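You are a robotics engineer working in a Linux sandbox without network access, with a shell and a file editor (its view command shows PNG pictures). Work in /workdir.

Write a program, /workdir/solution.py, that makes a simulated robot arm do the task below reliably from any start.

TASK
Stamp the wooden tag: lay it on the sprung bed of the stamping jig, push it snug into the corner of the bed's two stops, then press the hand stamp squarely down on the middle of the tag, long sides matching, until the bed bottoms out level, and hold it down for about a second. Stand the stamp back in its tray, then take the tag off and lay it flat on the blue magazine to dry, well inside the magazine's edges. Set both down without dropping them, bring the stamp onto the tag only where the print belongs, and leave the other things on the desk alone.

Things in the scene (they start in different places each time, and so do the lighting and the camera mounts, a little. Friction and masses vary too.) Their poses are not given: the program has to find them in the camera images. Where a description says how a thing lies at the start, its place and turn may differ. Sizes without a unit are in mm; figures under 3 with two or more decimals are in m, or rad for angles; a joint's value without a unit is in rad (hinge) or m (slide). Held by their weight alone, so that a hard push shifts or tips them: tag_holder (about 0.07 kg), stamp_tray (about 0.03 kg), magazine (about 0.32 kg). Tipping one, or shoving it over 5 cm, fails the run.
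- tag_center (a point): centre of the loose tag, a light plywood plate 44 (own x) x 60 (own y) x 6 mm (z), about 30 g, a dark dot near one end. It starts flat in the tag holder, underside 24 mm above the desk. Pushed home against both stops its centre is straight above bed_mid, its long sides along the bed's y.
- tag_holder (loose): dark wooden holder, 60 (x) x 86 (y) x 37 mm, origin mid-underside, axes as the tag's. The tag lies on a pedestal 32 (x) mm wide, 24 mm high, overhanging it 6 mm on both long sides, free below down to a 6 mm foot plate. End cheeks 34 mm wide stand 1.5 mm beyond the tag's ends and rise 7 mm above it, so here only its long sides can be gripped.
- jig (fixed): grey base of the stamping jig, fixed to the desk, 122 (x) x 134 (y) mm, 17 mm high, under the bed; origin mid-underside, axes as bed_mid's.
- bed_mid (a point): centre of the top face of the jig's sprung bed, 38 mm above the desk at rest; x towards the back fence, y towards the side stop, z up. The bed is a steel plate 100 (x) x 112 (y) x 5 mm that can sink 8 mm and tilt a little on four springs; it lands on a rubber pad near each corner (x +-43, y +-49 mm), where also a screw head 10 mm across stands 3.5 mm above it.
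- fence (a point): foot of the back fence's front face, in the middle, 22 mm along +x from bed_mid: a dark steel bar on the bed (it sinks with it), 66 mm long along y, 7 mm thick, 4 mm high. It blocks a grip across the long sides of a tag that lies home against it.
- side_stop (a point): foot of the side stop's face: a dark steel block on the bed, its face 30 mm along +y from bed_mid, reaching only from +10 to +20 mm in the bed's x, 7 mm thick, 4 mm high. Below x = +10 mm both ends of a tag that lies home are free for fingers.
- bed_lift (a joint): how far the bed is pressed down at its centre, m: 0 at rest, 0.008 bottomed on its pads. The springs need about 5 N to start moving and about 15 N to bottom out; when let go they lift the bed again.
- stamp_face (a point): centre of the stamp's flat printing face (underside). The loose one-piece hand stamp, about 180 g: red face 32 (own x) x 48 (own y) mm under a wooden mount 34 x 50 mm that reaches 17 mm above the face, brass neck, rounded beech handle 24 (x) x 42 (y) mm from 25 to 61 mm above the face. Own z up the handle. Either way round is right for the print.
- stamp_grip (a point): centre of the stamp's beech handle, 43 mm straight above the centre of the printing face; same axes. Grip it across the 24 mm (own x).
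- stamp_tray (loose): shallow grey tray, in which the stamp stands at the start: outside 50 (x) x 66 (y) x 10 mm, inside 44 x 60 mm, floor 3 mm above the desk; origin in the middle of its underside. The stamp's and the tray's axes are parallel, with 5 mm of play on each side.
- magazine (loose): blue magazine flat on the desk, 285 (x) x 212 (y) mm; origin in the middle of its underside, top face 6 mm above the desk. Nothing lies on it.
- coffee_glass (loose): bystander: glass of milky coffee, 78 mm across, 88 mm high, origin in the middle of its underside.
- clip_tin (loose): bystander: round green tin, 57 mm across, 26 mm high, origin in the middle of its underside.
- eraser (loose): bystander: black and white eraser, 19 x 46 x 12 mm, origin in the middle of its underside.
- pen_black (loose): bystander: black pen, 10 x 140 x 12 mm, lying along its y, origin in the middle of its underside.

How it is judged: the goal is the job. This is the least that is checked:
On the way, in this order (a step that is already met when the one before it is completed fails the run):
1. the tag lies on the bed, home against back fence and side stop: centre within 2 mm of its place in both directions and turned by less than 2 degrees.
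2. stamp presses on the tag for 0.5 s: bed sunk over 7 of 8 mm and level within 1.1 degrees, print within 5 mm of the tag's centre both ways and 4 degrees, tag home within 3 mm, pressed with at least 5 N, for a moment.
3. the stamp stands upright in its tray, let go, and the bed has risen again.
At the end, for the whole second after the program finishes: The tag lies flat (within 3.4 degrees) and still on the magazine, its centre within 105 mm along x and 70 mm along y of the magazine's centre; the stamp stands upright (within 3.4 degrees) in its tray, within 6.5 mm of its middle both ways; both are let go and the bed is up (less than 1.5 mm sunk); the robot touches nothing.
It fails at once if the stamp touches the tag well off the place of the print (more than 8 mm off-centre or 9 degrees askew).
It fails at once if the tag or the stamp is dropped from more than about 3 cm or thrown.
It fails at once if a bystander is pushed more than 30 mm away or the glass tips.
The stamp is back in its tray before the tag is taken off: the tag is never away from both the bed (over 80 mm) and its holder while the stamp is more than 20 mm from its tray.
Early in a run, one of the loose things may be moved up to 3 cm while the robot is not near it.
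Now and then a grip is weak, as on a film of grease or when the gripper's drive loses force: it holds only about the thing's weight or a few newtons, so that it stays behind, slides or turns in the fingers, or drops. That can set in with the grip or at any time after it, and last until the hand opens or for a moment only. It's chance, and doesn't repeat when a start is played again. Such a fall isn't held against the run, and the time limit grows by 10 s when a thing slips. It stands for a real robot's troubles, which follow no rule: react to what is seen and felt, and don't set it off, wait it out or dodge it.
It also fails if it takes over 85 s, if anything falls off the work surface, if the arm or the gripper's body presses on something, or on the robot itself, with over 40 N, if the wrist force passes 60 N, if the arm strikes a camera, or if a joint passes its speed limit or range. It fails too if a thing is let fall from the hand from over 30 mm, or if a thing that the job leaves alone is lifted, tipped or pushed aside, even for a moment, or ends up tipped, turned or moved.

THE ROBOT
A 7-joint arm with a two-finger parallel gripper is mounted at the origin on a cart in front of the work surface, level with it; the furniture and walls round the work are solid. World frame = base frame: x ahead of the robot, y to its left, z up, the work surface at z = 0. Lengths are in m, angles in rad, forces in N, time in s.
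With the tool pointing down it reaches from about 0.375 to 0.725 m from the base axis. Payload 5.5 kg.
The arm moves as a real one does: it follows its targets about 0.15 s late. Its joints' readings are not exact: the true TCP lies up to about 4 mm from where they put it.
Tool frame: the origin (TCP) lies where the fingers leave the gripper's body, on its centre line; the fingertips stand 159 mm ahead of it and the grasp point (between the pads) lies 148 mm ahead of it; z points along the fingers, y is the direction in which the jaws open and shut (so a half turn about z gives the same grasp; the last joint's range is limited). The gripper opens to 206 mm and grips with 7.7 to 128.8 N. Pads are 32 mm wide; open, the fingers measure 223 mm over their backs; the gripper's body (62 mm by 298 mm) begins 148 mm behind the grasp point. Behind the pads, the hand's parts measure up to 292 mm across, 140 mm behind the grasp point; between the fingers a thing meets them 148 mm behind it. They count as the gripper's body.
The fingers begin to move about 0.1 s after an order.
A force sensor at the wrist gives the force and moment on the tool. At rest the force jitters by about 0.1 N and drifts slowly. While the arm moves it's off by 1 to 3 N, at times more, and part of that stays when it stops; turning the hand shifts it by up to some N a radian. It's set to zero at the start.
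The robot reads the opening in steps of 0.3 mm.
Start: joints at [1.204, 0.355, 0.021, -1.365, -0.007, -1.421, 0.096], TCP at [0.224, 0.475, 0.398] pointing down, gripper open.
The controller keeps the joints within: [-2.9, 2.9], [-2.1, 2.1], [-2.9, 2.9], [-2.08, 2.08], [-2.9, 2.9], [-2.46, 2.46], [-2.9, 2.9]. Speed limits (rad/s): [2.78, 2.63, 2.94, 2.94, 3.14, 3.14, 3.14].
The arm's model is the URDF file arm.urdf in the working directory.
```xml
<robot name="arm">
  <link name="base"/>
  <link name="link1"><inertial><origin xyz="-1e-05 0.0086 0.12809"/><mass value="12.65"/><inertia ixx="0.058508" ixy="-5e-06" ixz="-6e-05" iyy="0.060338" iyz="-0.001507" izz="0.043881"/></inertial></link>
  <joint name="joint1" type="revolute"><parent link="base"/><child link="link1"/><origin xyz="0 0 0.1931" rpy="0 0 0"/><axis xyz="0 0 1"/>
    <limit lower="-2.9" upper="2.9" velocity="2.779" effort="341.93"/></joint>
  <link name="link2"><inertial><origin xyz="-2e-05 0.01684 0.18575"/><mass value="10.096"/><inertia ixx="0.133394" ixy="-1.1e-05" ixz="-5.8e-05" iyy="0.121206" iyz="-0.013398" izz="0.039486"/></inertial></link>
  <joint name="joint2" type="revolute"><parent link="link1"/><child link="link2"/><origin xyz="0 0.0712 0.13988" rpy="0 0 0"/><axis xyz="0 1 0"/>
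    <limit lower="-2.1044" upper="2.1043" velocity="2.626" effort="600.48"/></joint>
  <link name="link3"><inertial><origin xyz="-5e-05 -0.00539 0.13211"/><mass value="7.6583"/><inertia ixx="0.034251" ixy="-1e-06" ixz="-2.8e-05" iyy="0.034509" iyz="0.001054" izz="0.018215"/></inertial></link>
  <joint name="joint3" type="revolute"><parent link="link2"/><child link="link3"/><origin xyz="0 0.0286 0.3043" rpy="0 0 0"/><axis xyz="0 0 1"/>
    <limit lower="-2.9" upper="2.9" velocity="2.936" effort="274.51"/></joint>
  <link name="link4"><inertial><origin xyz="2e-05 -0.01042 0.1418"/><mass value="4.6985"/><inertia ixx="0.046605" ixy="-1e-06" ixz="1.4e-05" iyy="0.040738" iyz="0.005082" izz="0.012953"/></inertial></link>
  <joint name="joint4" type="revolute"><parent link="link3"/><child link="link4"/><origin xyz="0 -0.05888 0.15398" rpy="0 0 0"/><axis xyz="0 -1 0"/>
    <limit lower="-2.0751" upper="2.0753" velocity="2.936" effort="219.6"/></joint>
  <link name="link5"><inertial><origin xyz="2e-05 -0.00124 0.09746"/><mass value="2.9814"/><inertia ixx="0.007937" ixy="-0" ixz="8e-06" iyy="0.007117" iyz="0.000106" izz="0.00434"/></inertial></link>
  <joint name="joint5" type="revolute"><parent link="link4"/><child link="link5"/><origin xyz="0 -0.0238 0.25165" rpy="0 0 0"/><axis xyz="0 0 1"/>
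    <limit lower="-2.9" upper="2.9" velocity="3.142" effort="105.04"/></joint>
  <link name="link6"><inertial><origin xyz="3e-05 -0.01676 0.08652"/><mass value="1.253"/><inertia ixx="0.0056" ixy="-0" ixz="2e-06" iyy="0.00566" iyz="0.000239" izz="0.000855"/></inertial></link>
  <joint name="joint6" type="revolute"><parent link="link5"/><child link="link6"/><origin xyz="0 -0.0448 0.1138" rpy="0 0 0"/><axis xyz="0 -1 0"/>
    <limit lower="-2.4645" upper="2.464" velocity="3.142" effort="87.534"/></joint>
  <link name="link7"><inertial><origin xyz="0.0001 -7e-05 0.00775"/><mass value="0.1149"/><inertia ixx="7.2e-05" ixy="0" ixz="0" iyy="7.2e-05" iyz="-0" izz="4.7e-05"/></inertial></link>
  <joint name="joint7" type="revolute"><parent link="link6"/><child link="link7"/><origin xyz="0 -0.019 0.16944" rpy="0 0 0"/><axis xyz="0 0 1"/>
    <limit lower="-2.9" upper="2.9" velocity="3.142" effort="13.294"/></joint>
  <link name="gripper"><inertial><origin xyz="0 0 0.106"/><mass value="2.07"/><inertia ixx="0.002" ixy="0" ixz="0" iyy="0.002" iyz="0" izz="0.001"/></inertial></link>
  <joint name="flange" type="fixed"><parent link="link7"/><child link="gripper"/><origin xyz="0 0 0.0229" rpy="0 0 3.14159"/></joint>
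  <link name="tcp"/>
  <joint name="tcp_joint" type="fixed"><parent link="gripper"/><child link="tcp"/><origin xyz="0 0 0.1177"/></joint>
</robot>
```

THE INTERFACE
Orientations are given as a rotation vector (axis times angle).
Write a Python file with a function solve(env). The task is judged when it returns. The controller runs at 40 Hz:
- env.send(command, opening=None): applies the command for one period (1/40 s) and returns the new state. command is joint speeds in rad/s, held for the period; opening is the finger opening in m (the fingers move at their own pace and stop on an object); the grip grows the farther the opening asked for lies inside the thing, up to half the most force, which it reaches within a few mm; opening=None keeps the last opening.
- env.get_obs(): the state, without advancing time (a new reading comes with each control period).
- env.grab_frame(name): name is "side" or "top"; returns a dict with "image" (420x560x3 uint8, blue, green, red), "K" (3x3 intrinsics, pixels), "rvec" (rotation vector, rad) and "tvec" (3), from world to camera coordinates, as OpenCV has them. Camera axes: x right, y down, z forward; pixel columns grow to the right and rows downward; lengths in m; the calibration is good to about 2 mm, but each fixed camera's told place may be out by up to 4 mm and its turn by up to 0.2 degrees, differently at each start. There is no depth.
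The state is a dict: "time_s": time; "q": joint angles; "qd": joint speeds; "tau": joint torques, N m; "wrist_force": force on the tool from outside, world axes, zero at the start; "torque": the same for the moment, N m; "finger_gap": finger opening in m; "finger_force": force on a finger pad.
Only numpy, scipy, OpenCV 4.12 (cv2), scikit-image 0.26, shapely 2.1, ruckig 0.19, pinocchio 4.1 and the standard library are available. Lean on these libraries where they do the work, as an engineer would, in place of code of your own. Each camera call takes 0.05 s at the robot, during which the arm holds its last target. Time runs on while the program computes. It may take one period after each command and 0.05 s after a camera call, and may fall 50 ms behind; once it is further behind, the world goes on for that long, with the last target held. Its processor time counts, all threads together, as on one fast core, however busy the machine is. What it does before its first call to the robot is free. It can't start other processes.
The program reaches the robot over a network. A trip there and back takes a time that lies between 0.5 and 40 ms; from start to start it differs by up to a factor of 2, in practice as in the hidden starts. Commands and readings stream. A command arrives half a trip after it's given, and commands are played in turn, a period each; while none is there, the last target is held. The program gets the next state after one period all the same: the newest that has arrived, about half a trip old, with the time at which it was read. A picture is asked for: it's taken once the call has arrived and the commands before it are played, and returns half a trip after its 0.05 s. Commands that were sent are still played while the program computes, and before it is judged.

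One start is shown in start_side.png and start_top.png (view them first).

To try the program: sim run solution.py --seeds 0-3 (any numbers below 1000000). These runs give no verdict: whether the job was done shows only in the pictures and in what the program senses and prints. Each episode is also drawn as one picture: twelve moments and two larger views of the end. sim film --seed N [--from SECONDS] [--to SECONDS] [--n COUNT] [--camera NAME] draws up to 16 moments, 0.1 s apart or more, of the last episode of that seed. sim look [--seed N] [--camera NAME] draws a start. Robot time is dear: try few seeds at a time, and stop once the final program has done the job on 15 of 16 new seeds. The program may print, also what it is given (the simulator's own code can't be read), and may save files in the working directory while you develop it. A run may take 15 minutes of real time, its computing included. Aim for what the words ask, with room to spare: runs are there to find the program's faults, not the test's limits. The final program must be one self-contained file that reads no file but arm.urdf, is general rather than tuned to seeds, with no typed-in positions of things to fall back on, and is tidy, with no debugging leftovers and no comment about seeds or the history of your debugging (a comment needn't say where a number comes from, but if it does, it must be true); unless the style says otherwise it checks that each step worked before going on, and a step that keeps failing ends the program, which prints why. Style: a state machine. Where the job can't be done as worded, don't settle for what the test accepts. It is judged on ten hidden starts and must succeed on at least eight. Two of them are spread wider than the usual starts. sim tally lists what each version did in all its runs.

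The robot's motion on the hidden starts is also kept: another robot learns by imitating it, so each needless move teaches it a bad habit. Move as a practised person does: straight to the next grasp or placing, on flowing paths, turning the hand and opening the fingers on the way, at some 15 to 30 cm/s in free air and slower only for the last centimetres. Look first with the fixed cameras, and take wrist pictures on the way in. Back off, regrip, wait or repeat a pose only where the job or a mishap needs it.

View /workdir/start_side.png

View /workdir/start_top.png

```bash
cd /workdir; ls -la; sim --help; sim run --help; sim look --help; sim film --help; nproc; python -V
```

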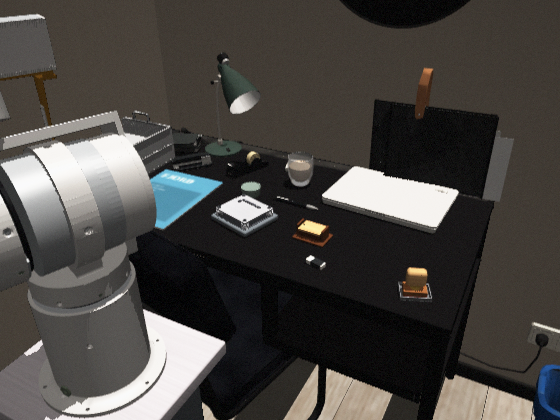

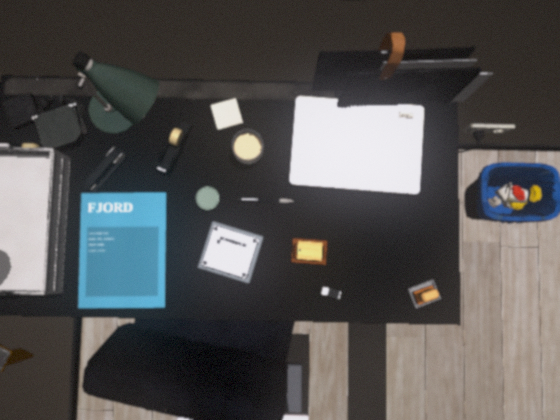

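```text
total 752
drwxr-xr-x  3 agent agent   4096 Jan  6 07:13 .
drwxr-xr-x 23 root  root    4096 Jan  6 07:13 ..
-rw-r--r--  1 agent agent   3490 Jan  1  1970 arm.urdf
drwxr-xr-x  2 agent agent   4096 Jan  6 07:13 pics
-rw-r--r--  1 agent agent 385845 Jan  1  1970 start_side.png
-rw-r--r--  1 agent agent 360796 Jan  1  1970 start_top.png
usage: sim [-h] {run,look,film,tally} ...

positional arguments:
  {run,look,film,tally}

options:
  -h, --help            show this help message and exit
usage: sim run [-h] [--seeds SEEDS] [--film] program

positional arguments:
  program

options:
  -h, --help     show this help message and exit
  --seeds SEEDS
  --film
usage: sim look [-h] [--seed SEED] [--camera CAMERA]

options:
  -h, --help       show this help message and exit
  --seed SEED
  --camera CAMERA
usage: sim film [-h] [--seed SEED] [--from START] [--to STOP] [--n N]
                [--camera CAMERA]

options:
  -h, --help       show this help message and exit
  --seed SEED
  --from START
  --to STOP
  --n N
  --camera CAMERA
4
Python 3.13.15
```

```bash
cd /workdir; sim look --seed 1; sim look --seed 2 --camera top; ls -la pics; sim tally
mkdir -p dev; cat > dev/grab.py <<'E'
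import numpy as np, pickle, time, os
def solve(env):
    o=env.get_obs(); print(o)
    d={'obs':o}
    for n in ('top','side'):
        d[n]=[]
        for i in range(3):
            f=env.grab_frame(n); d[n].append(f); print(env.get_obs()['time_s'])
        print({k:v for k,v in f.items() if k!='image'})
    k=len([x for x in os.listdir('dev') if x.startswith('s_')])
    pickle.dump(d,open('dev/s_%d_%d.pkl'%(k,int(abs(f['tvec'][0])*1e6)),'wb'))
E
sim run dev/grab.py --seeds 0-1; ls dev pics
```

```text
picture: /workdir/pics/look_1.png
picture: /workdir/pics/look_2.png
total 740
drwxr-xr-x 2 agent agent   4096 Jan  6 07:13 .
drwxr-xr-x 3 agent agent   4096 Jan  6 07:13 ..
-rw-r--r-- 1 agent agent 376004 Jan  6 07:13 look_1.png
-rw-r--r-- 1 agent agent 372641 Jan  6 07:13 look_2.png
no runs yet
seed 0: ran (1.6 s)
  peaks (forces smoothed over 0.04 s; joint_speed as a share of its limit): {'wrist_N': 0.06, 'joint_speed': 0.0}
  printed:
    {'time_s': 0.0, 'q': array([ 1.20448056,  0.35516439,  0.02129392, -1.36592353, -0.00733275,
           -1.4215504 ,  0.09553663]), 'qd': array([-1.19279490e-03, -5.20147459e-04, -9.51256521e-04, -9.77118728e-05,
            1.60276522e-04,  1.54322041e-03,  8.34800425e-05]), 'tau': array([-3.35839915e-02, -6.40431536e+01, -3.52533379e+00,  2.88219887e+01,
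           -2.13574343e+00, -3.69564024e-03,  3.25561436e-02]), 'wrist_force': array([0., 0., 0.]), 'torque': array([-0.00206708, -0.00133706, -0.00310921]), 'finger_force': 0.0, 'finger_gap': 0.205534}
    0.05
    0.1
    0.15
    {'K': array([[557.36177478,   0.        , 273.25728906],
           [  0.        , 557.36177478, 217.22720665],
           [  0.        ,   0.        ,   1.        ]]), 'rvec': array([ 2.17230886, -2.16322806,  0.11686243]), 'tvec': array([-0.05392045,  0.63343139,  1.30649108])}
    0.2
    0.25
    0.3
    {'K': array([[505.18970828,   0.        , 288.53984925],
           [  0.        , 505.18970828, 203.16278274],
           [  0.        ,   0.        ,   1.        ]]), 'rvec': array([ 1.7810398 , -1.16250688,  0.67896999]), 'tvec': array([-0.3266491 ,  0.30346994,  0.8846357 ])}
seed 1: ran (1.61 s)
  peaks (forces smoothed over 0.04 s; joint_speed as a share of its limit): {'wrist_N': 0.06, 'joint_speed': 0.0}
  printed:
    {'time_s': 0.0, 'q': array([ 1.20450412,  0.35518599,  0.02126107, -1.36594698, -0.00732609,
           -1.42148808,  0.09549006]), 'qd': array([-1.02195047e-03, -8.62637817e-05,  1.27774086e-03,  9.12995385e-04,
            3.06930531e-04,  6.56404447e-04,  4.18195417e-04]), 'tau': array([-2.88248596e-02, -6.40077411e+01, -3.50830973e+00,  2.88641433e+01,
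           -2.10419846e+00,  9.90522570e-03,  3.20016797e-02]), 'wrist_force': array([0., 0., 0.]), 'torque': array([ 0.0030682 , -0.00701991,  0.00207691]), 'finger_force': 0.0, 'finger_gap': 0.205534}
    0.05
    0.1
    0.15
    {'K': array([[557.36177478,   0.        , 273.25728906],
           [  0.        , 557.36177478, 217.22720665],
           [  0.        ,   0.        ,   1.        ]]), 'rvec': array([ 2.16239581, -2.20404665,  0.0965025 ]), 'tvec': array([-0.05973253,  0.60429289,  1.31829267])}
    0.2
    0.25
    0.3083
    {'K': array([[505.18970828,   0.        , 288.53984925],
           [  0.        , 505.18970828, 203.16278274],
           [  0.        ,   0.        ,   1.        ]]), 'rvec': array([ 1.81495034, -1.17346671,  0.67331677]), 'tvec': array([-0.33533184,  0.30000524,  0.88836184])}
2 run
dev:
grab.py
s_0_335331.pkl
s_1_326649.pkl

pics:
look_1.png
look_2.png
```

```bash
cd /workdir; cat > dev/grab.py <<'E'
import numpy as np, pickle, time, os
def solve(env):
    o=env.get_obs()
    d={'obs':o}
    for n in ('top','side'):
        d[n]=[]
        for i in range(4):
            f=env.grab_frame(n); d[n].append(f)
    k=int(abs(f['tvec'][0])*1e6)
    print(k)
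    pickle.dump(d,open('dev/s_%d.pkl'%k,'wb'))
E
rm dev/*.pkl; sim run dev/grab.py --seeds 0-11 | grep -v peaks | grep -v printed | paste - - | tee dev/map.txt; awk '{gsub(":","",$2); print "mv dev/s_"$NF".pkl dev/seed"$2".pkl"}' dev/map.txt | sh; ls dev
cat > dev/mont.py <<'E'
import pickle,cv2,numpy as np
for n in('top','side'):
    ims=[pickle.load(open(f'dev/seed{i}.pkl','rb'))[n][0]['image'] for i in range(12)]
    cv2.imwrite(f'pics/m_{n}.png',np.vstack([np.hstack(ims[i:i+3]) for i in range(0,12,3)]))
E
python dev/mont.py
```

View /workdir/pics/m_top.png

View /workdir/pics/m_side.png

```text
seed 0: ran (1.71 s)	    326649
seed 1: ran (1.71 s)	    335331
seed 2: ran (1.71 s)	    320937
seed 3: ran (1.71 s)	    335641
seed 4: ran (1.71 s)	    343146
seed 5: ran (1.71 s)	    318734
seed 6: ran (1.71 s)	    325381
seed 7: ran (1.7 s)	    343906
seed 8: ran (1.71 s)	    331915
seed 9: ran (1.71 s)	    341928
seed 10: ran (1.71 s)	    324292
seed 11: ran (1.71 s)	    324451
12 run	
grab.py
map.txt
seed0.pkl
seed1.pkl
seed10.pkl
seed11.pkl
seed2.pkl
seed3.pkl
seed4.pkl
seed5.pkl
seed6.pkl
seed7.pkl
seed8.pkl
seed9.pkl
mv: cannot stat 'dev/s_run.pkl': No such file or directory
```

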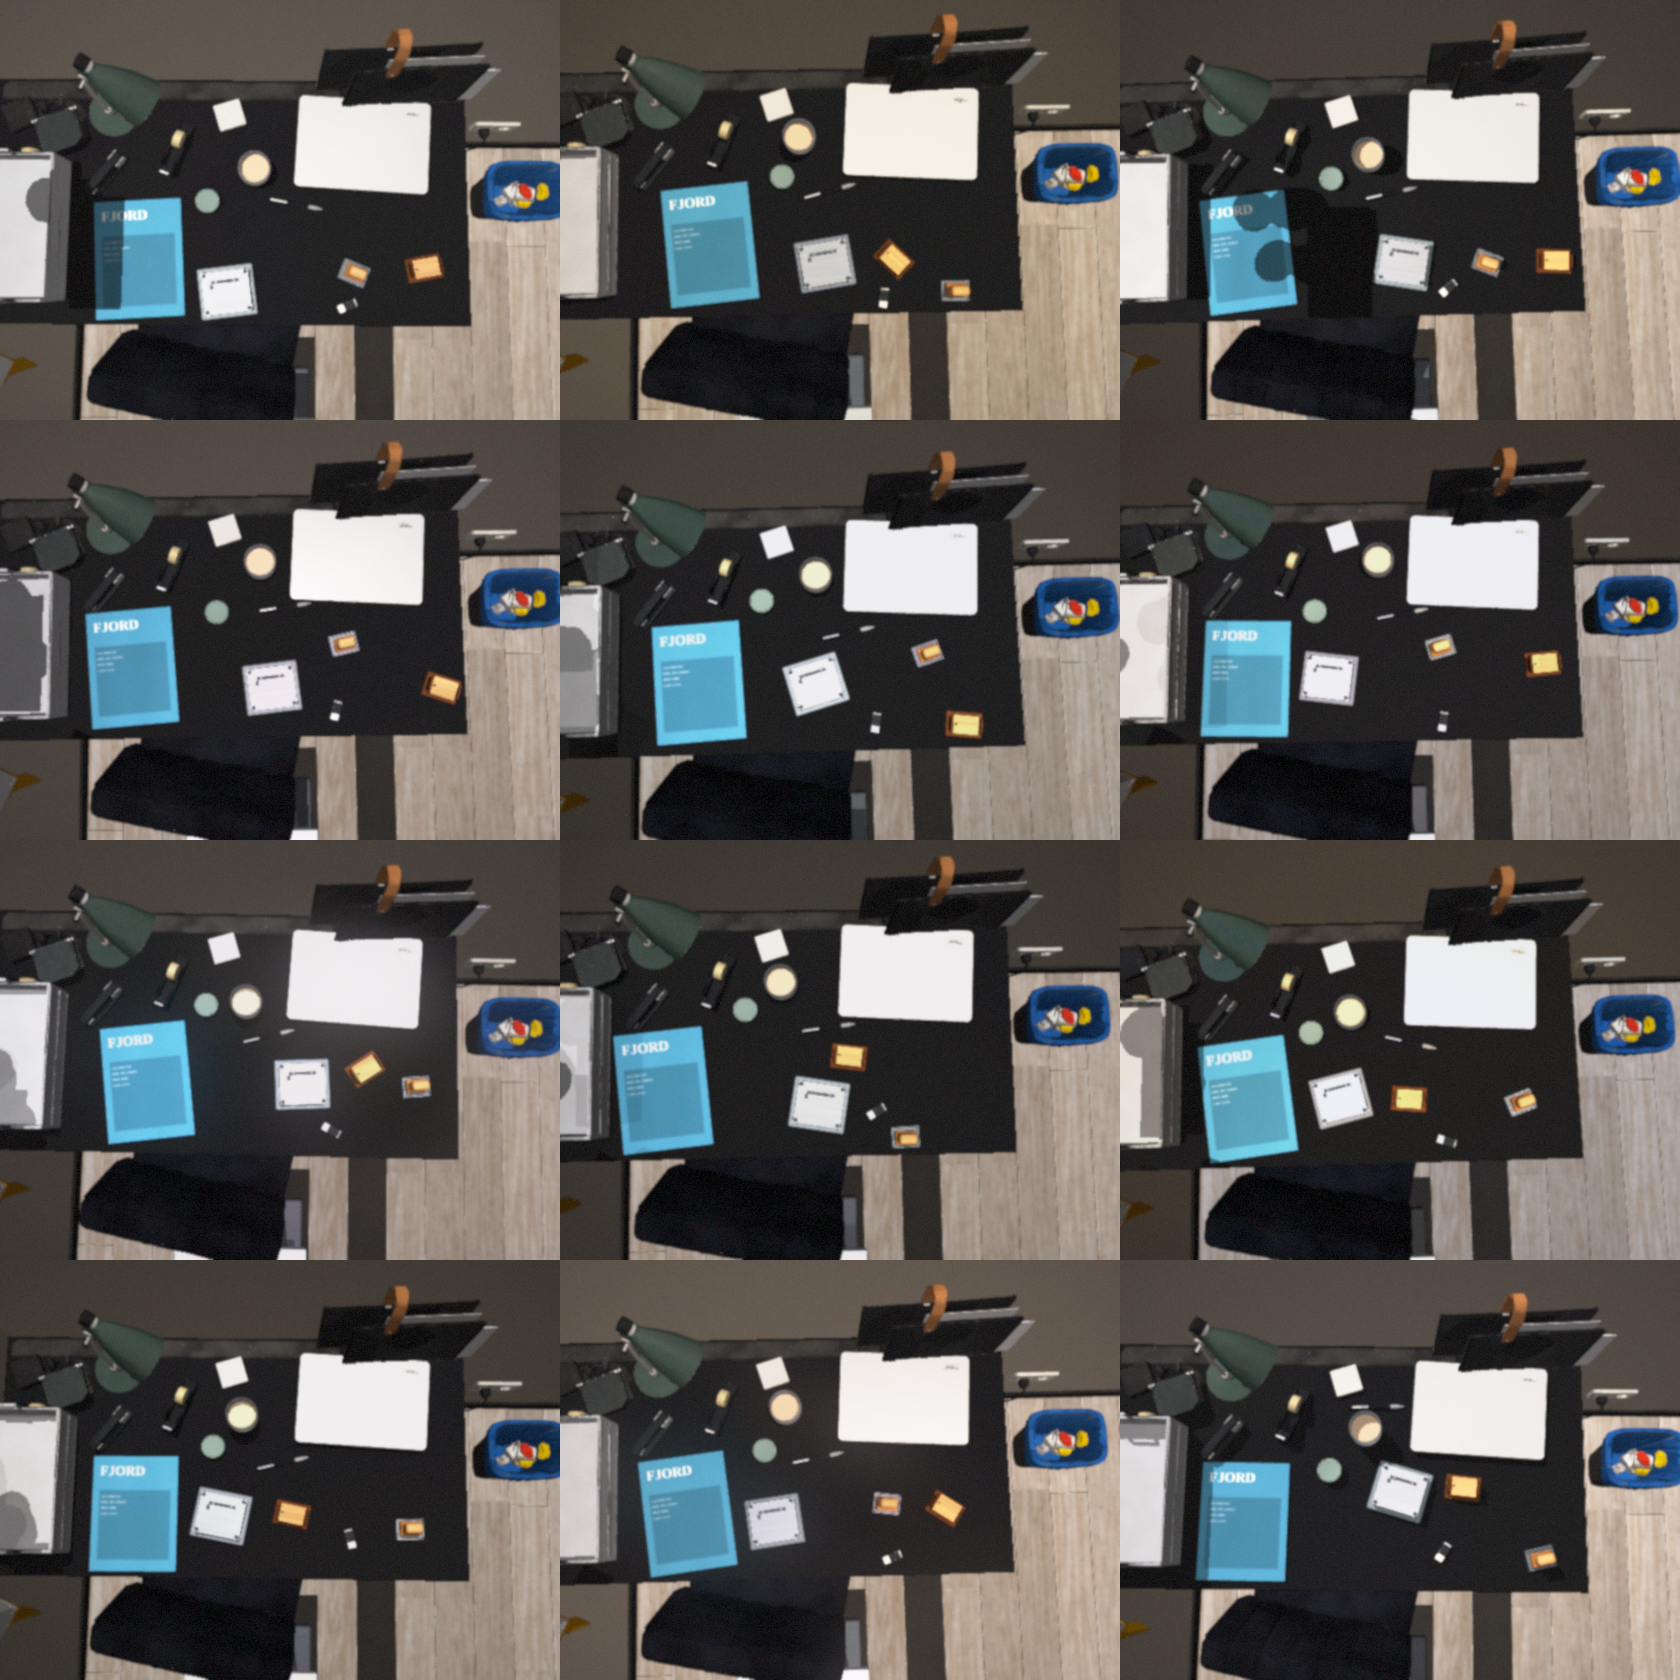

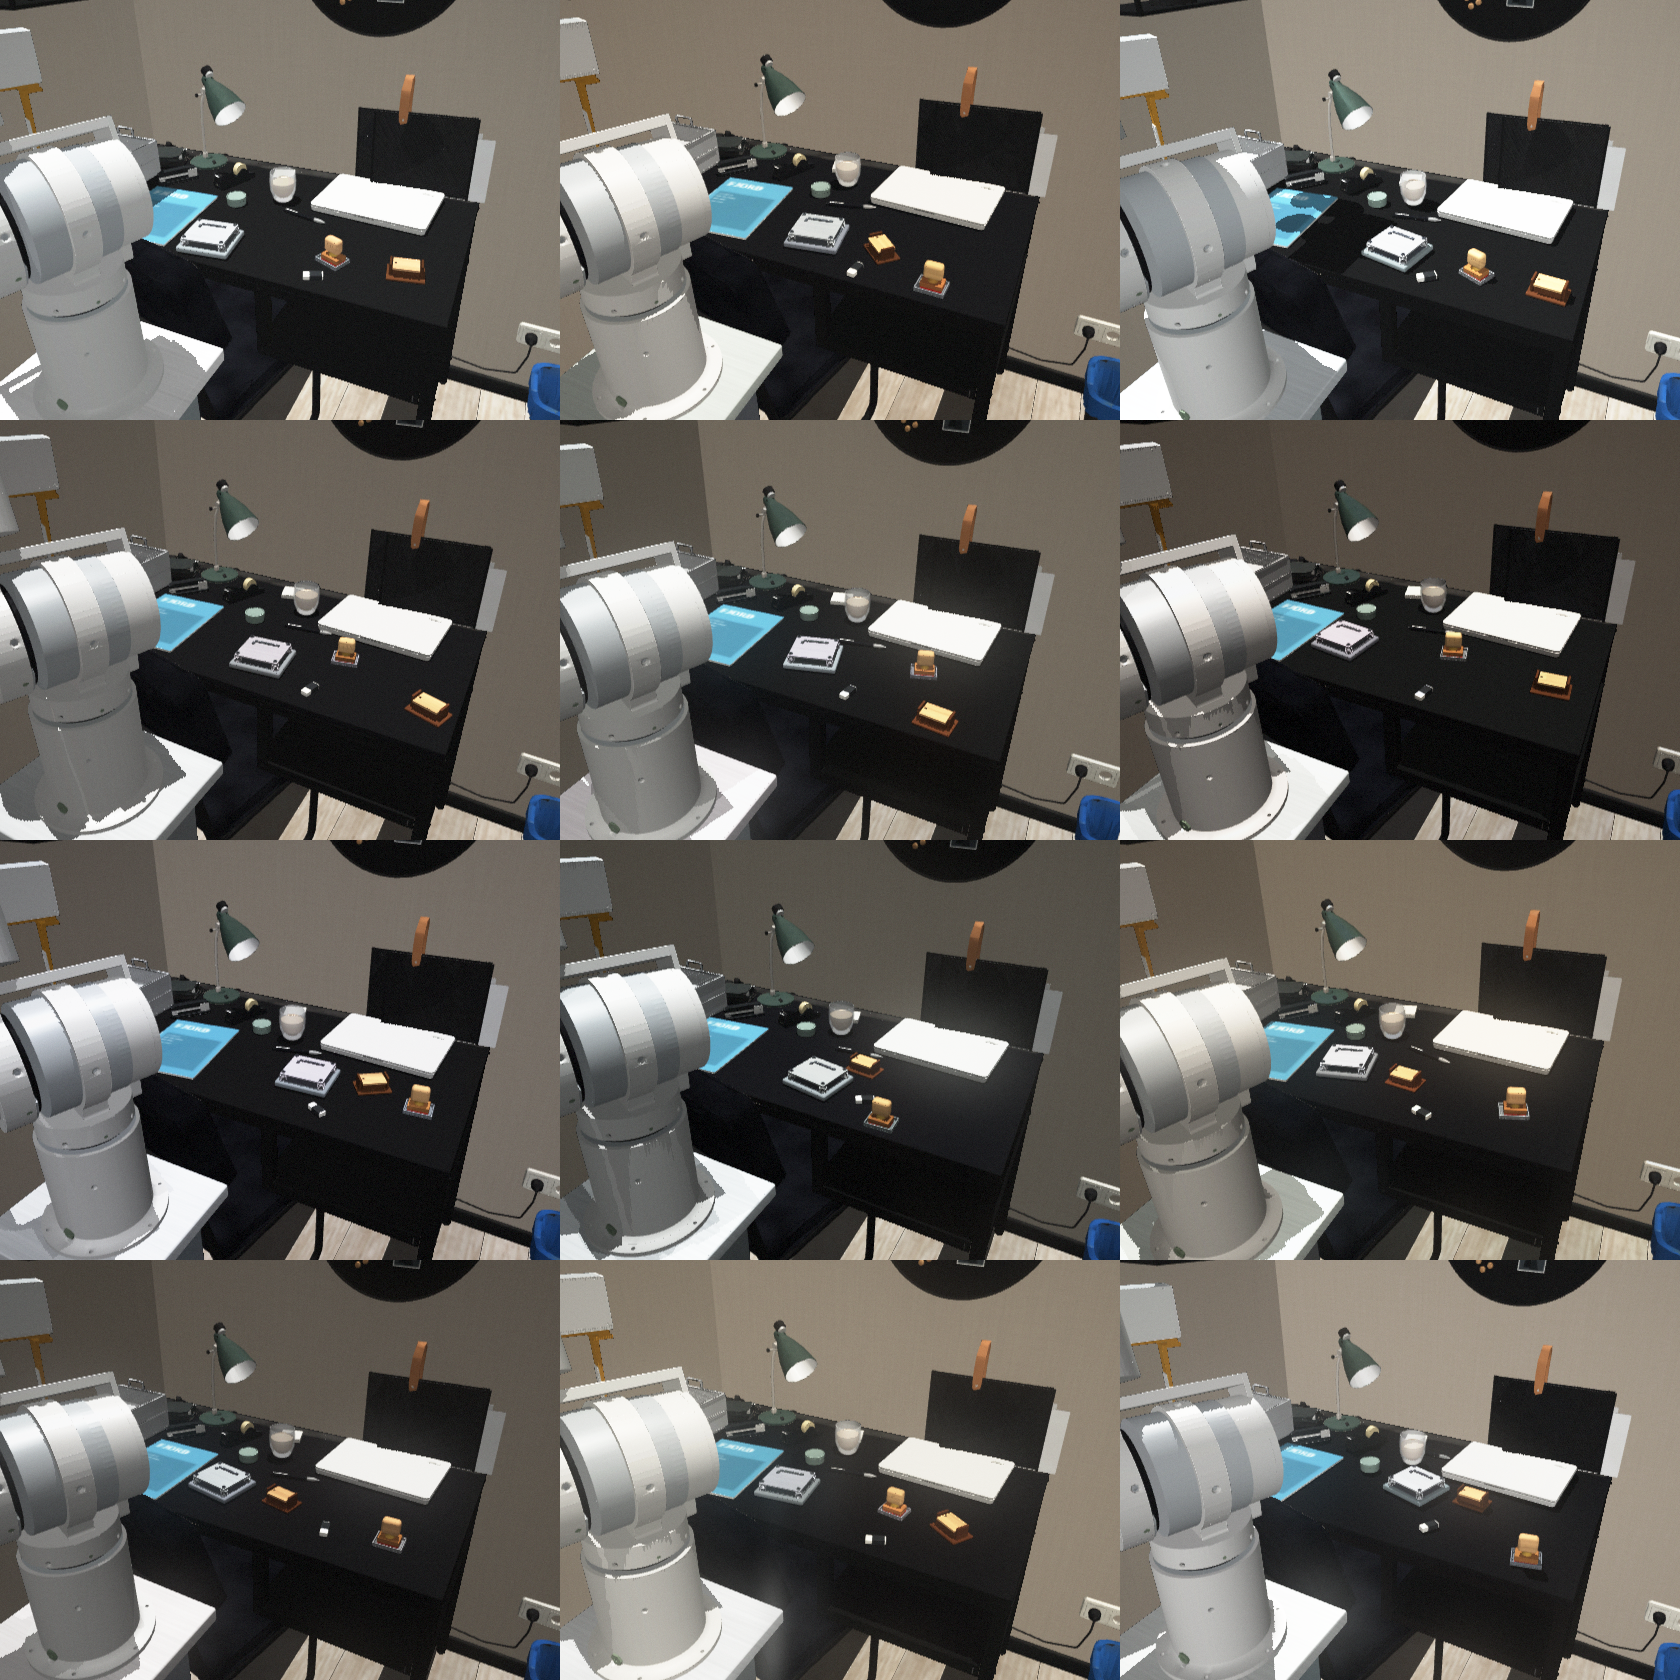

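```bash
cd /workdir; cat > dev/zoom.py <<'E'
import pickle,cv2,numpy as np
rows=[]
for s in (0,1,11):
    d=pickle.load(open(f'dev/seed{s}.pkl','rb'))
    t=np.mean([f['image'] for f in d['top']],0); sd=np.std([f['image'] for f in d['top']],0,ddof=1)
    u=np.mean([f['image'] for f in d['side']],0); 
    print(sd.mean(), np.std([f['image'] for f in d['side']],0,ddof=1).mean())
    for n in d:
        if n!='obs':
            f=d[n][0]; R=cv2.Rodrigues(f['rvec'])[0]; print(n,-R.T@f['tvec'],R[2])
    cv2.imwrite(f'pics/z{s}.png',np.vstack([cv2.resize(t[195:325,180:460].astype('u1'),None,fx=6,fy=6,interpolation=cv2.INTER_NEAREST),cv2.resize(u[190:320,170:450].astype('u1'),None,fx=6,fy=6,interpolation=cv2.INTER_NEAREST)]))
E
python dev/zoom.py
```

View /workdir/pics/z0.png

View /workdir/pics/z11.png

```text
2.048362152090747 1.820975980604542
top [ 0.4919054  -0.04921981  1.36626065] [ 0.10577014 -0.00152725 -0.99438943]
side [-0.44428752 -0.57433004  0.67388987] [ 0.80246433  0.37365758 -0.46522147]
2.1636154711717968 1.8610854137427633
top [ 0.49415519 -0.06066538  1.36336488] [ 0.08107475 -0.00788033 -0.99667687]
side [-0.42676102 -0.56913053  0.69685208] [ 0.7896391   0.36417844 -0.49380579]
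2.0916928465958775 1.7563297546426597
top [ 0.47173459 -0.06305871  1.36047689] [ 1.23850207e-01  9.69517661e-04 -9.92300452e-01]
side [-0.43973291 -0.57682983  0.67675694] [ 0.79742833  0.39846224 -0.45314005]
```

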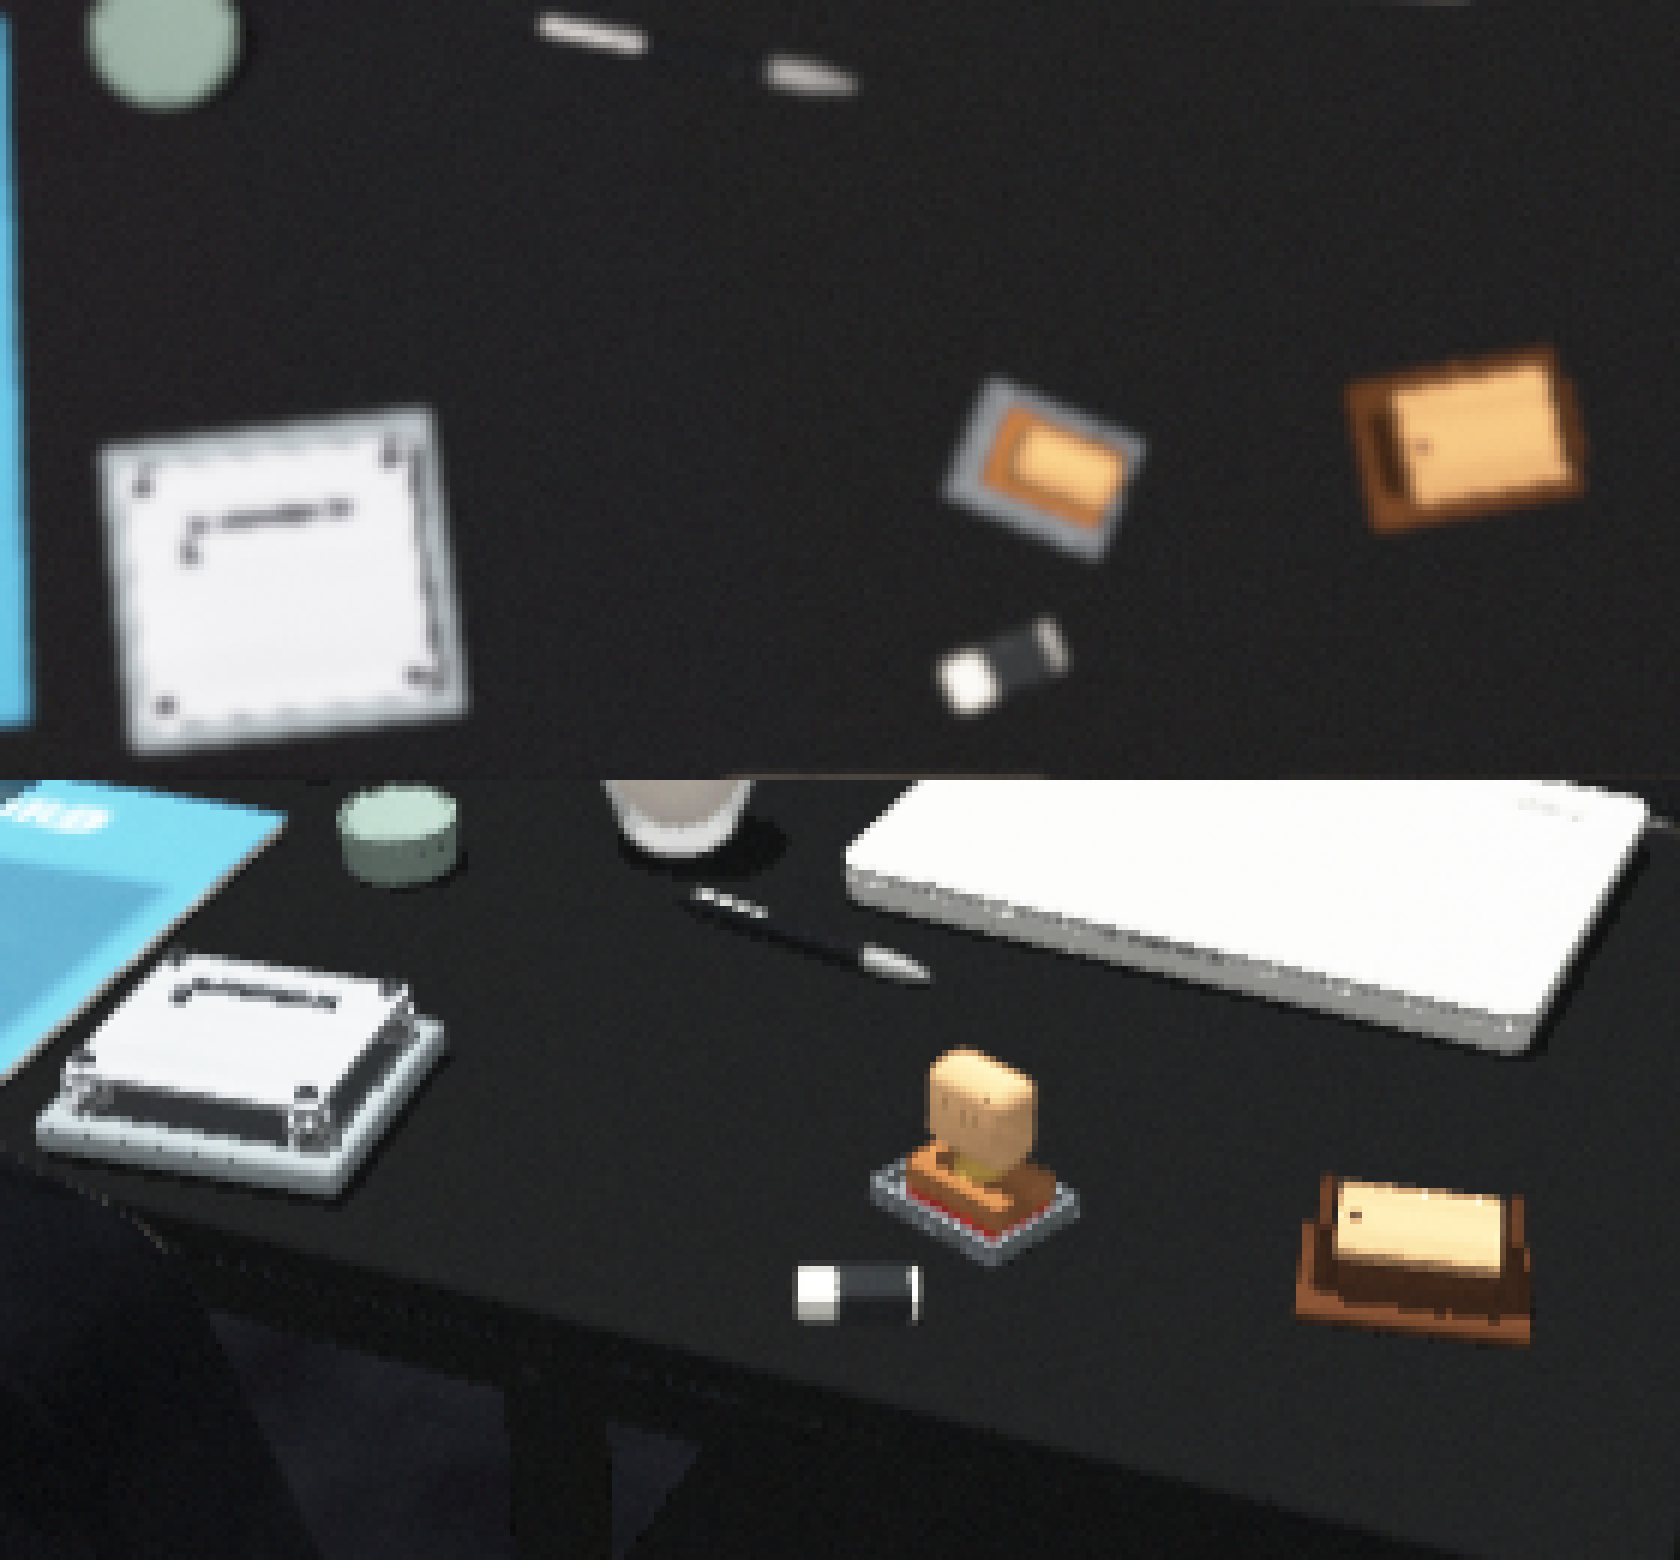

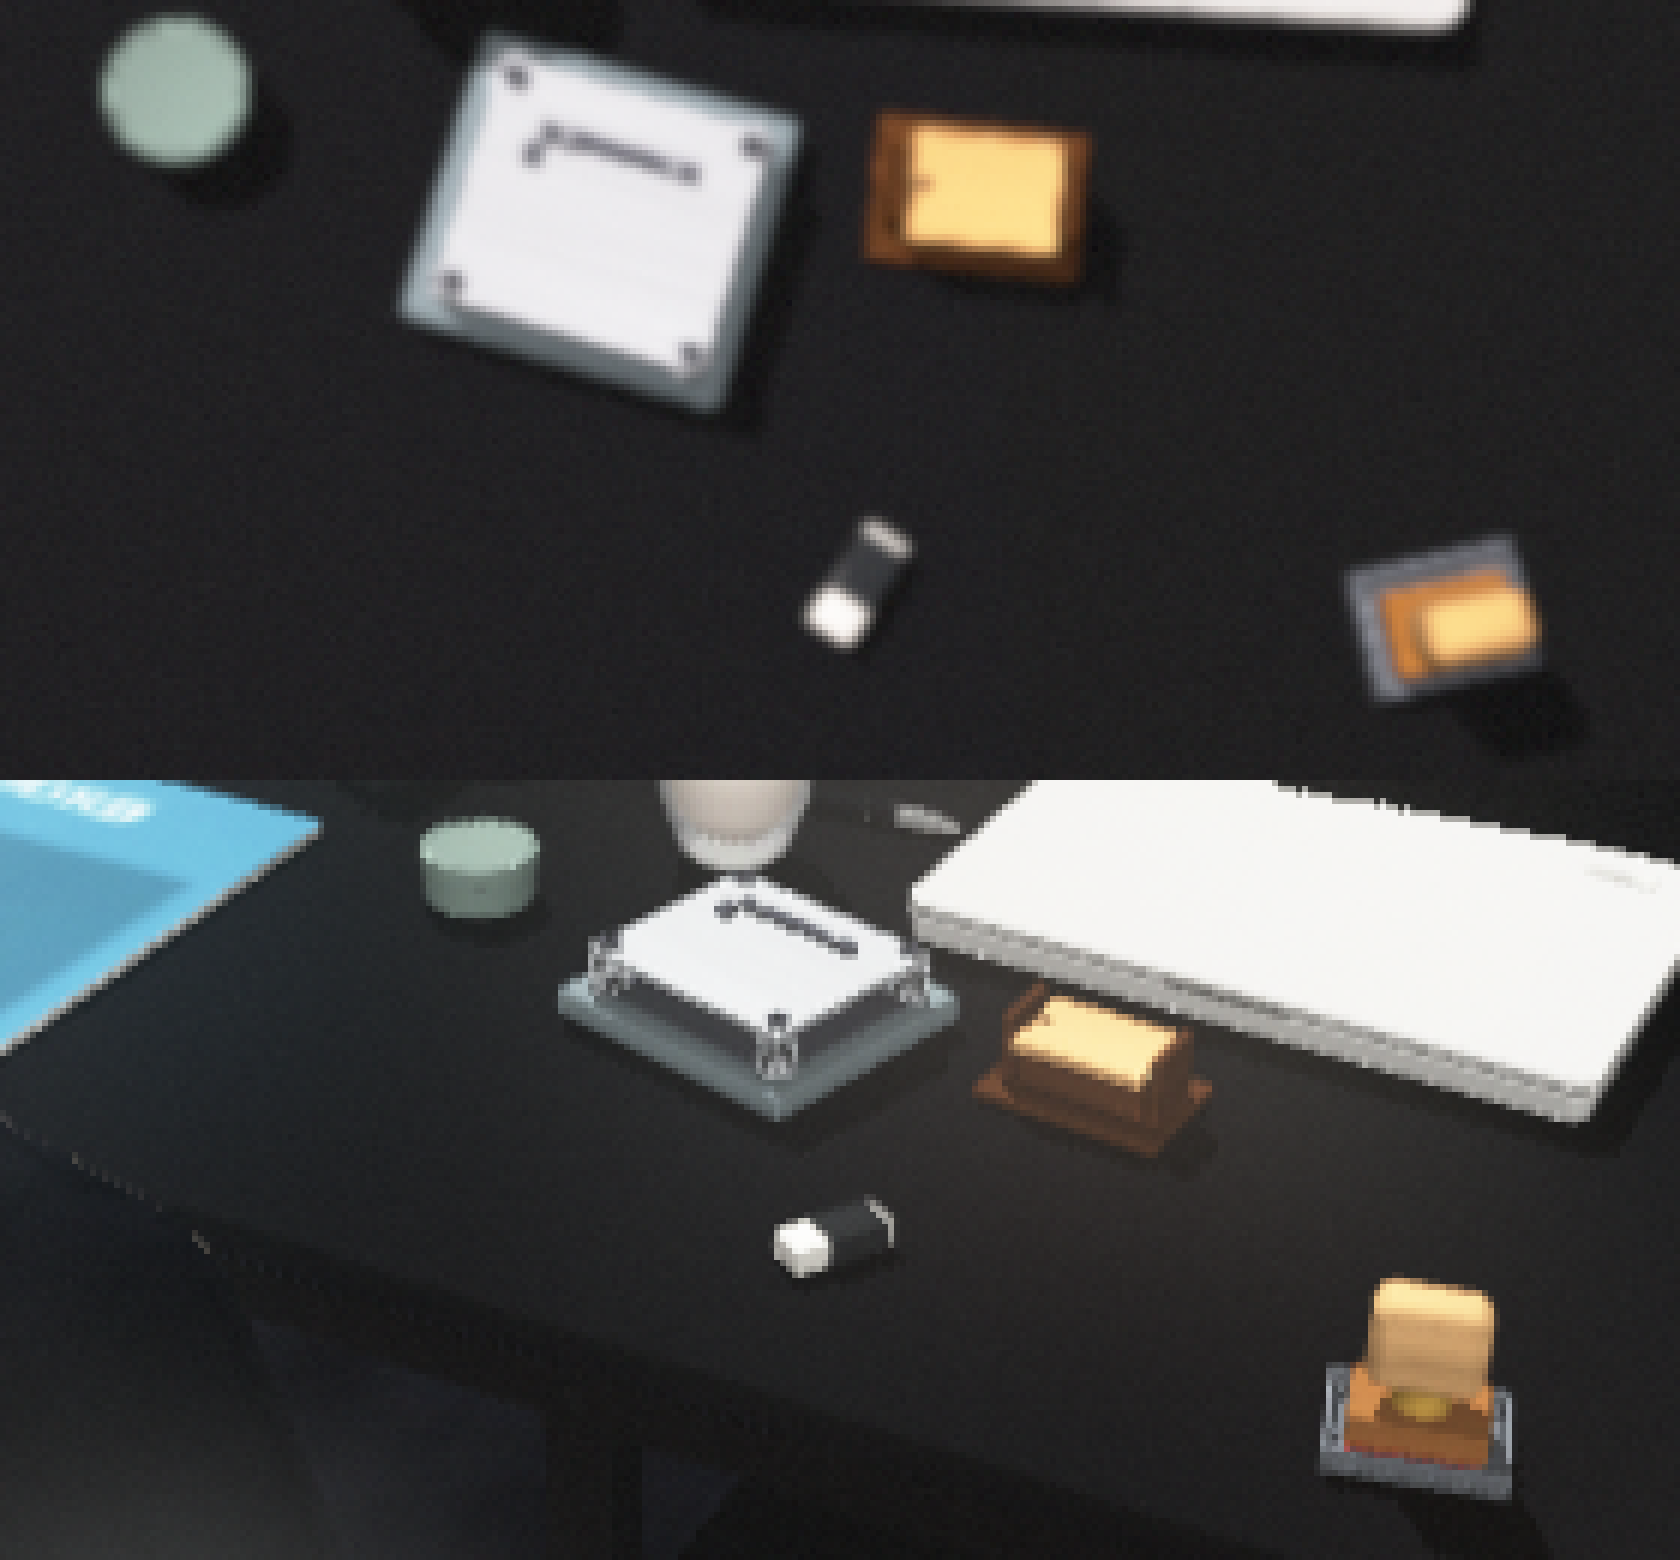

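```bash
cd /workdir; cat > dev/kin.py <<'E'
import numpy as np, pinocchio as pin, pickle, cv2
m=pin.buildModelFromUrdf('arm.urdf'); d=m.createData(); fid=m.getFrameId('tcp')
q=np.array([1.204, 0.355, 0.021, -1.365, -0.007, -1.421, 0.096])
pin.framesForwardKinematics(m,d,q); print(d.oMf[fid])
for i in range(1,8): print(d.oMi[i].translation)
def ik(p,yaw,q):
    R=pin.rpy.rpyToMatrix(0,0,yaw)@np.array([[0,1,0],[1,0,0],[0,0,-1.]])
    for _ in range(100):
        J=pin.computeFrameJacobian(m,d,q,fid,pin.LOCAL_WORLD_ALIGNED); pin.framesForwardKinematics(m,d,q); T=d.oMf[fid]
        e=np.r_[p-T.translation,pin.log3(R@T.rotation.T)]
        J[:,2]=0
        q=q+np.clip(np.linalg.pinv(J)@e,-.2,.2)
    return q,np.abs(e).max()
for r in(.35,.38,.42,.5,.7,.75,.8):
  for z in (.165,.25,.35):
    print(r,z,np.round(ik(np.array([r,0,z]),0,np.array([0,.355,0,-1.365,0,-1.42,0]))[0],2))
def back(f,uv,z):
    R=cv2.Rodrigues(f['rvec'])[0]; c=-R.T@f['tvec']; r=R.T@np.linalg.inv(f['K'])@[*uv,1]; return c+r*(z-c[2])/r[2]
f=pickle.load(open('dev/seed0.pkl','rb'))['top'][0]
for n,uv,z in(('tag',(426,267),.03),('stamp',(357,271),.06),('jig',(227,291),.038),('mag',(139,258),.006),('glass',(255,167),.08),('deskR',(470,325),0),('deskfar',(465,100),0),('ptray',(70,300),0),('lamp',(150,110),.25),('laptop',(295,192),.02)): print(n,back(f,uv,z))
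E
python dev/kin.py
```

```text
  R =
    0.427805     0.903871 -0.000127534
    0.903871    -0.427805  0.000756625
 0.000629332 -0.000438963           -1
  p = 0.224256 0.474933  0.39772

[0.     0.     0.1931]
[-0.06646385  0.02553422  0.33298   ]
[-0.05522884  0.13452687  0.61830583]
[0.01933257 0.1644595  0.76225488]
[0.12611137 0.39047165 0.72469209]
[0.20642182 0.48114283 0.70776731]
[0.22427378 0.47482625 0.5383202 ]
0.35 0.165 [ 0.13  0.29 -0.   -2.22  0.   -0.62 -1.44]
0.35 0.25 [ 0.13  0.13 -0.   -2.11  0.   -0.9  -1.44]
0.35 0.35 [ 0.13  0.01 -0.   -1.93  0.   -1.2  -1.44]
0.38 0.165 [ 0.12  0.34 -0.   -2.14  0.   -0.66 -1.45]
0.38 0.25 [ 0.12  0.19 -0.   -2.03  0.   -0.92 -1.45]
0.38 0.35 [ 0.12  0.08 -0.   -1.86  0.   -1.21 -1.45]
0.42 0.165 [ 0.11  0.41 -0.   -2.03  0.   -0.7  -1.46]
0.42 0.25 [ 0.11  0.27 -0.   -1.93  0.   -0.94 -1.46]
0.42 0.35 [ 0.11  0.16 -0.   -1.76  0.   -1.22 -1.46]
0.5 0.165 [ 0.09  0.53 -0.   -1.8   0.   -0.81 -1.48]
0.5 0.25 [ 0.09  0.42 -0.   -1.7   0.   -1.02 -1.48]
0.5 0.35 [ 0.09  0.33 -0.   -1.54  0.   -1.27 -1.48]
0.7 0.165 [ 0.07  0.91 -0.   -1.06  0.   -1.18 -1.5 ]
0.7 0.25 [ 0.07  0.84 -0.   -0.95  0.   -1.35 -1.5 ]
0.7 0.35 [ 0.07  0.81 -0.   -0.72  0.   -1.6  -1.5 ]
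0.75 0.165 [ 0.06  1.04 -0.   -0.79  0.   -1.32 -1.51]
0.75 0.25 [ 0.06  0.99 -0.   -0.64  0.   -1.51 -1.51]
0.75 0.35 [ 0.06  1.04 -0.   -0.26  0.   -1.84 -1.51]
0.8 0.165 [ 0.06  1.24 -0.   -0.35  0.   -1.55 -1.51]
0.8 0.25 [ 0.06  1.47  0.    0.16 -0.   -2.03 -1.51]
0.8 0.35 [ 0.06  1.28  0.   -0.17  0.   -2.09 -1.51]
tag [ 0.5159996  -0.41675243  0.03      ]
stamp [ 0.50549541 -0.24716389  0.06      ]
jig [0.45741853 0.05732533 0.038     ]
mag [0.53538056 0.2750905  0.006     ]
glass [ 0.7468871  -0.00793373  0.08      ]
deskR [ 0.3773065  -0.52793369  0.        ]
deskfar [ 0.93677283 -0.53392344  0.        ]
ptray [0.43325315 0.44076752 0.        ]
lamp [0.83116645 0.2032888  0.25      ]
laptop [ 0.69725692 -0.10410779  0.02      ]
```

```bash
cd /workdir; cat > dev/exp1.py <<'E'
import numpy as np, pinocchio as pin, pickle, cv2, time
m=pin.buildModelFromUrdf('arm.urdf'); d=m.createData(); fid=m.getFrameId('tcp')
D=np.array([[0,1,0],[1,0,0],[0,0,-1.]])
def fk(q):
    pin.framesForwardKinematics(m,d,q); T=d.oMf[fid]; R=T.rotation@D.T
    return np.r_[T.translation+T.rotation[:,2]*.159,np.arctan2(R[1,0],R[0,0])]
def ik(p,q):
    R=pin.rpy.rpyToMatrix(0,0,p[3])@D
    for _ in range(3):
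        J=pin.computeFrameJacobian(m,d,q,fid,pin.LOCAL_WORLD_ALIGNED); pin.framesForwardKinematics(m,d,q); T=d.oMf[fid]
        e=np.r_[p[:3]+[0,0,.159]-T.translation,pin.log3(R@T.rotation.T)]
        J[:,2]=0
        q=q+np.linalg.pinv(J)@e
    return q
def solve(env):
    S={'q':env.get_obs()['q'].copy()}; S['p']=fk(S['q']); log=[]; frames=[]
    def step(p,op=None,tag=''):
        q=ik(p,S['q']); o=env.send((q-S['q'])*40,op); S['q']=q; S['p']=p.copy(); log.append((tag,p.copy(),fk(o['q']),o)); return o
    def mv(p,T,op=None,tag='mv'):
        p0=S['p'].copy(); n=int(T*40)
        for i in range(1,n+1):
            s=i/n; step(p0+(np.array(p)-p0)*(10*s**3-15*s**4+6*s**5),op,tag)
    def wait(T,op=None,tag='wait'):
        for i in range(int(T*40)): step(S['p'],op,tag)
    def snap():
        frames.append((env.get_obs(),env.grab_frame('top'),env.grab_frame('side')))
    mv([.52,0,.2,0],2.5,.08); mv([.516,-.417,.08,.15],2); wait(.5); snap()
    mv([.516,-.417,.026,.15],1); wait(.5); snap()
    wait(1.5,.040,'close'); snap()
    mv([.516,-.417,.09,.15],1); wait(.5);snap()
    mv([.44,.055,.08,.1],2.2); wait(.5);snap()
    mv([.44,.055,.048,.1],.8); wait(.4,tag='pre')
    f0=env.get_obs()['wrist_force'][2]
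    for i in range(100):
        o=step(S['p']-[0,0,.01/40,0],tag='down')
        if o['wrist_force'][2]-f0>25: break
    wait(.6,tag='hold'); mv(S['p']+[0,0,.009,0],1,tag='up'); wait(1,.07,'open'); snap()
    mv([.44,.055,.06,.1],.6); mv([.44,.055,.06,.1+np.pi/2],1.2,.09,'turn'); wait(.5); snap()
    mv([.505,-.247,.12,-.4],2,.06); mv([.505,-.247,.036,-.4],1); wait(.4); snap(); wait(1.2,.015,'close2');
    mv([.505,-.247,.11,-.4],1); wait(.4); snap(); mv([.44,.055,.11,.1],2); wait(.5); snap()
    pickle.dump((log,frames),open('dev/exp1.pkl','wb'))
E
sim run dev/exp1.py --seeds 0; cat > dev/p1.py <<'E'
import pickle,cv2,numpy as np
np.set_printoptions(precision=2,suppress=True,linewidth=200)
log,fr=pickle.load(open('dev/exp1.pkl','rb'))
for i,(t,p,x,o) in enumerate(log):
    if i%6==0 or (t in('down','close','open','close2') and i%2==0): print(t,'%.3f'%o['time_s'],p[:3]*1e3,(x-p)[:3]*1e3,o['wrist_force'],o['torque'],'%.1f %.1f'%(o['finger_gap']*1e3,o['finger_force']))
cv2.imwrite('pics/a.png',np.vstack([np.hstack([f[2]['image'] for f in fr[i:i+3]]) for i in(0,3,7)]))
cv2.imwrite('pics/b.png',np.vstack([np.hstack([f[1]['image'] for f in fr[i:i+3]]) for i in(0,3,7)]))
E
python dev/p1.py
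```

View /workdir/pics/a.png

View /workdir/pics/b.png

```text
seed 0: stopped at 16.02 s: the force at the wrist passed 60 N (16.02 s)
  peaks (forces smoothed over 0.04 s; joint_speed as a share of its limit): {'wrist_N': 60.7, 'joint_speed': 0.4}
seed 0 drawn, picture: /workdir/pics/film_15_0.png
1 run
Traceback (most recent call last):
  File "/workdir/dev/p1.py", line 3, in <module>
    log,fr=pickle.load(open('dev/exp1.pkl','rb'))
                       ~~~~^^^^^^^^^^^^^^^^^^^^^
FileNotFoundError: [Errno 2] No such file or directory: 'dev/exp1.pkl'
```

```text
The path /workdir/pics/a.png does not exist. Please provide a valid path.
```

```text
The path /workdir/pics/b.png does not exist. Please provide a valid path.
```

View /workdir/pics/film_15_0.png

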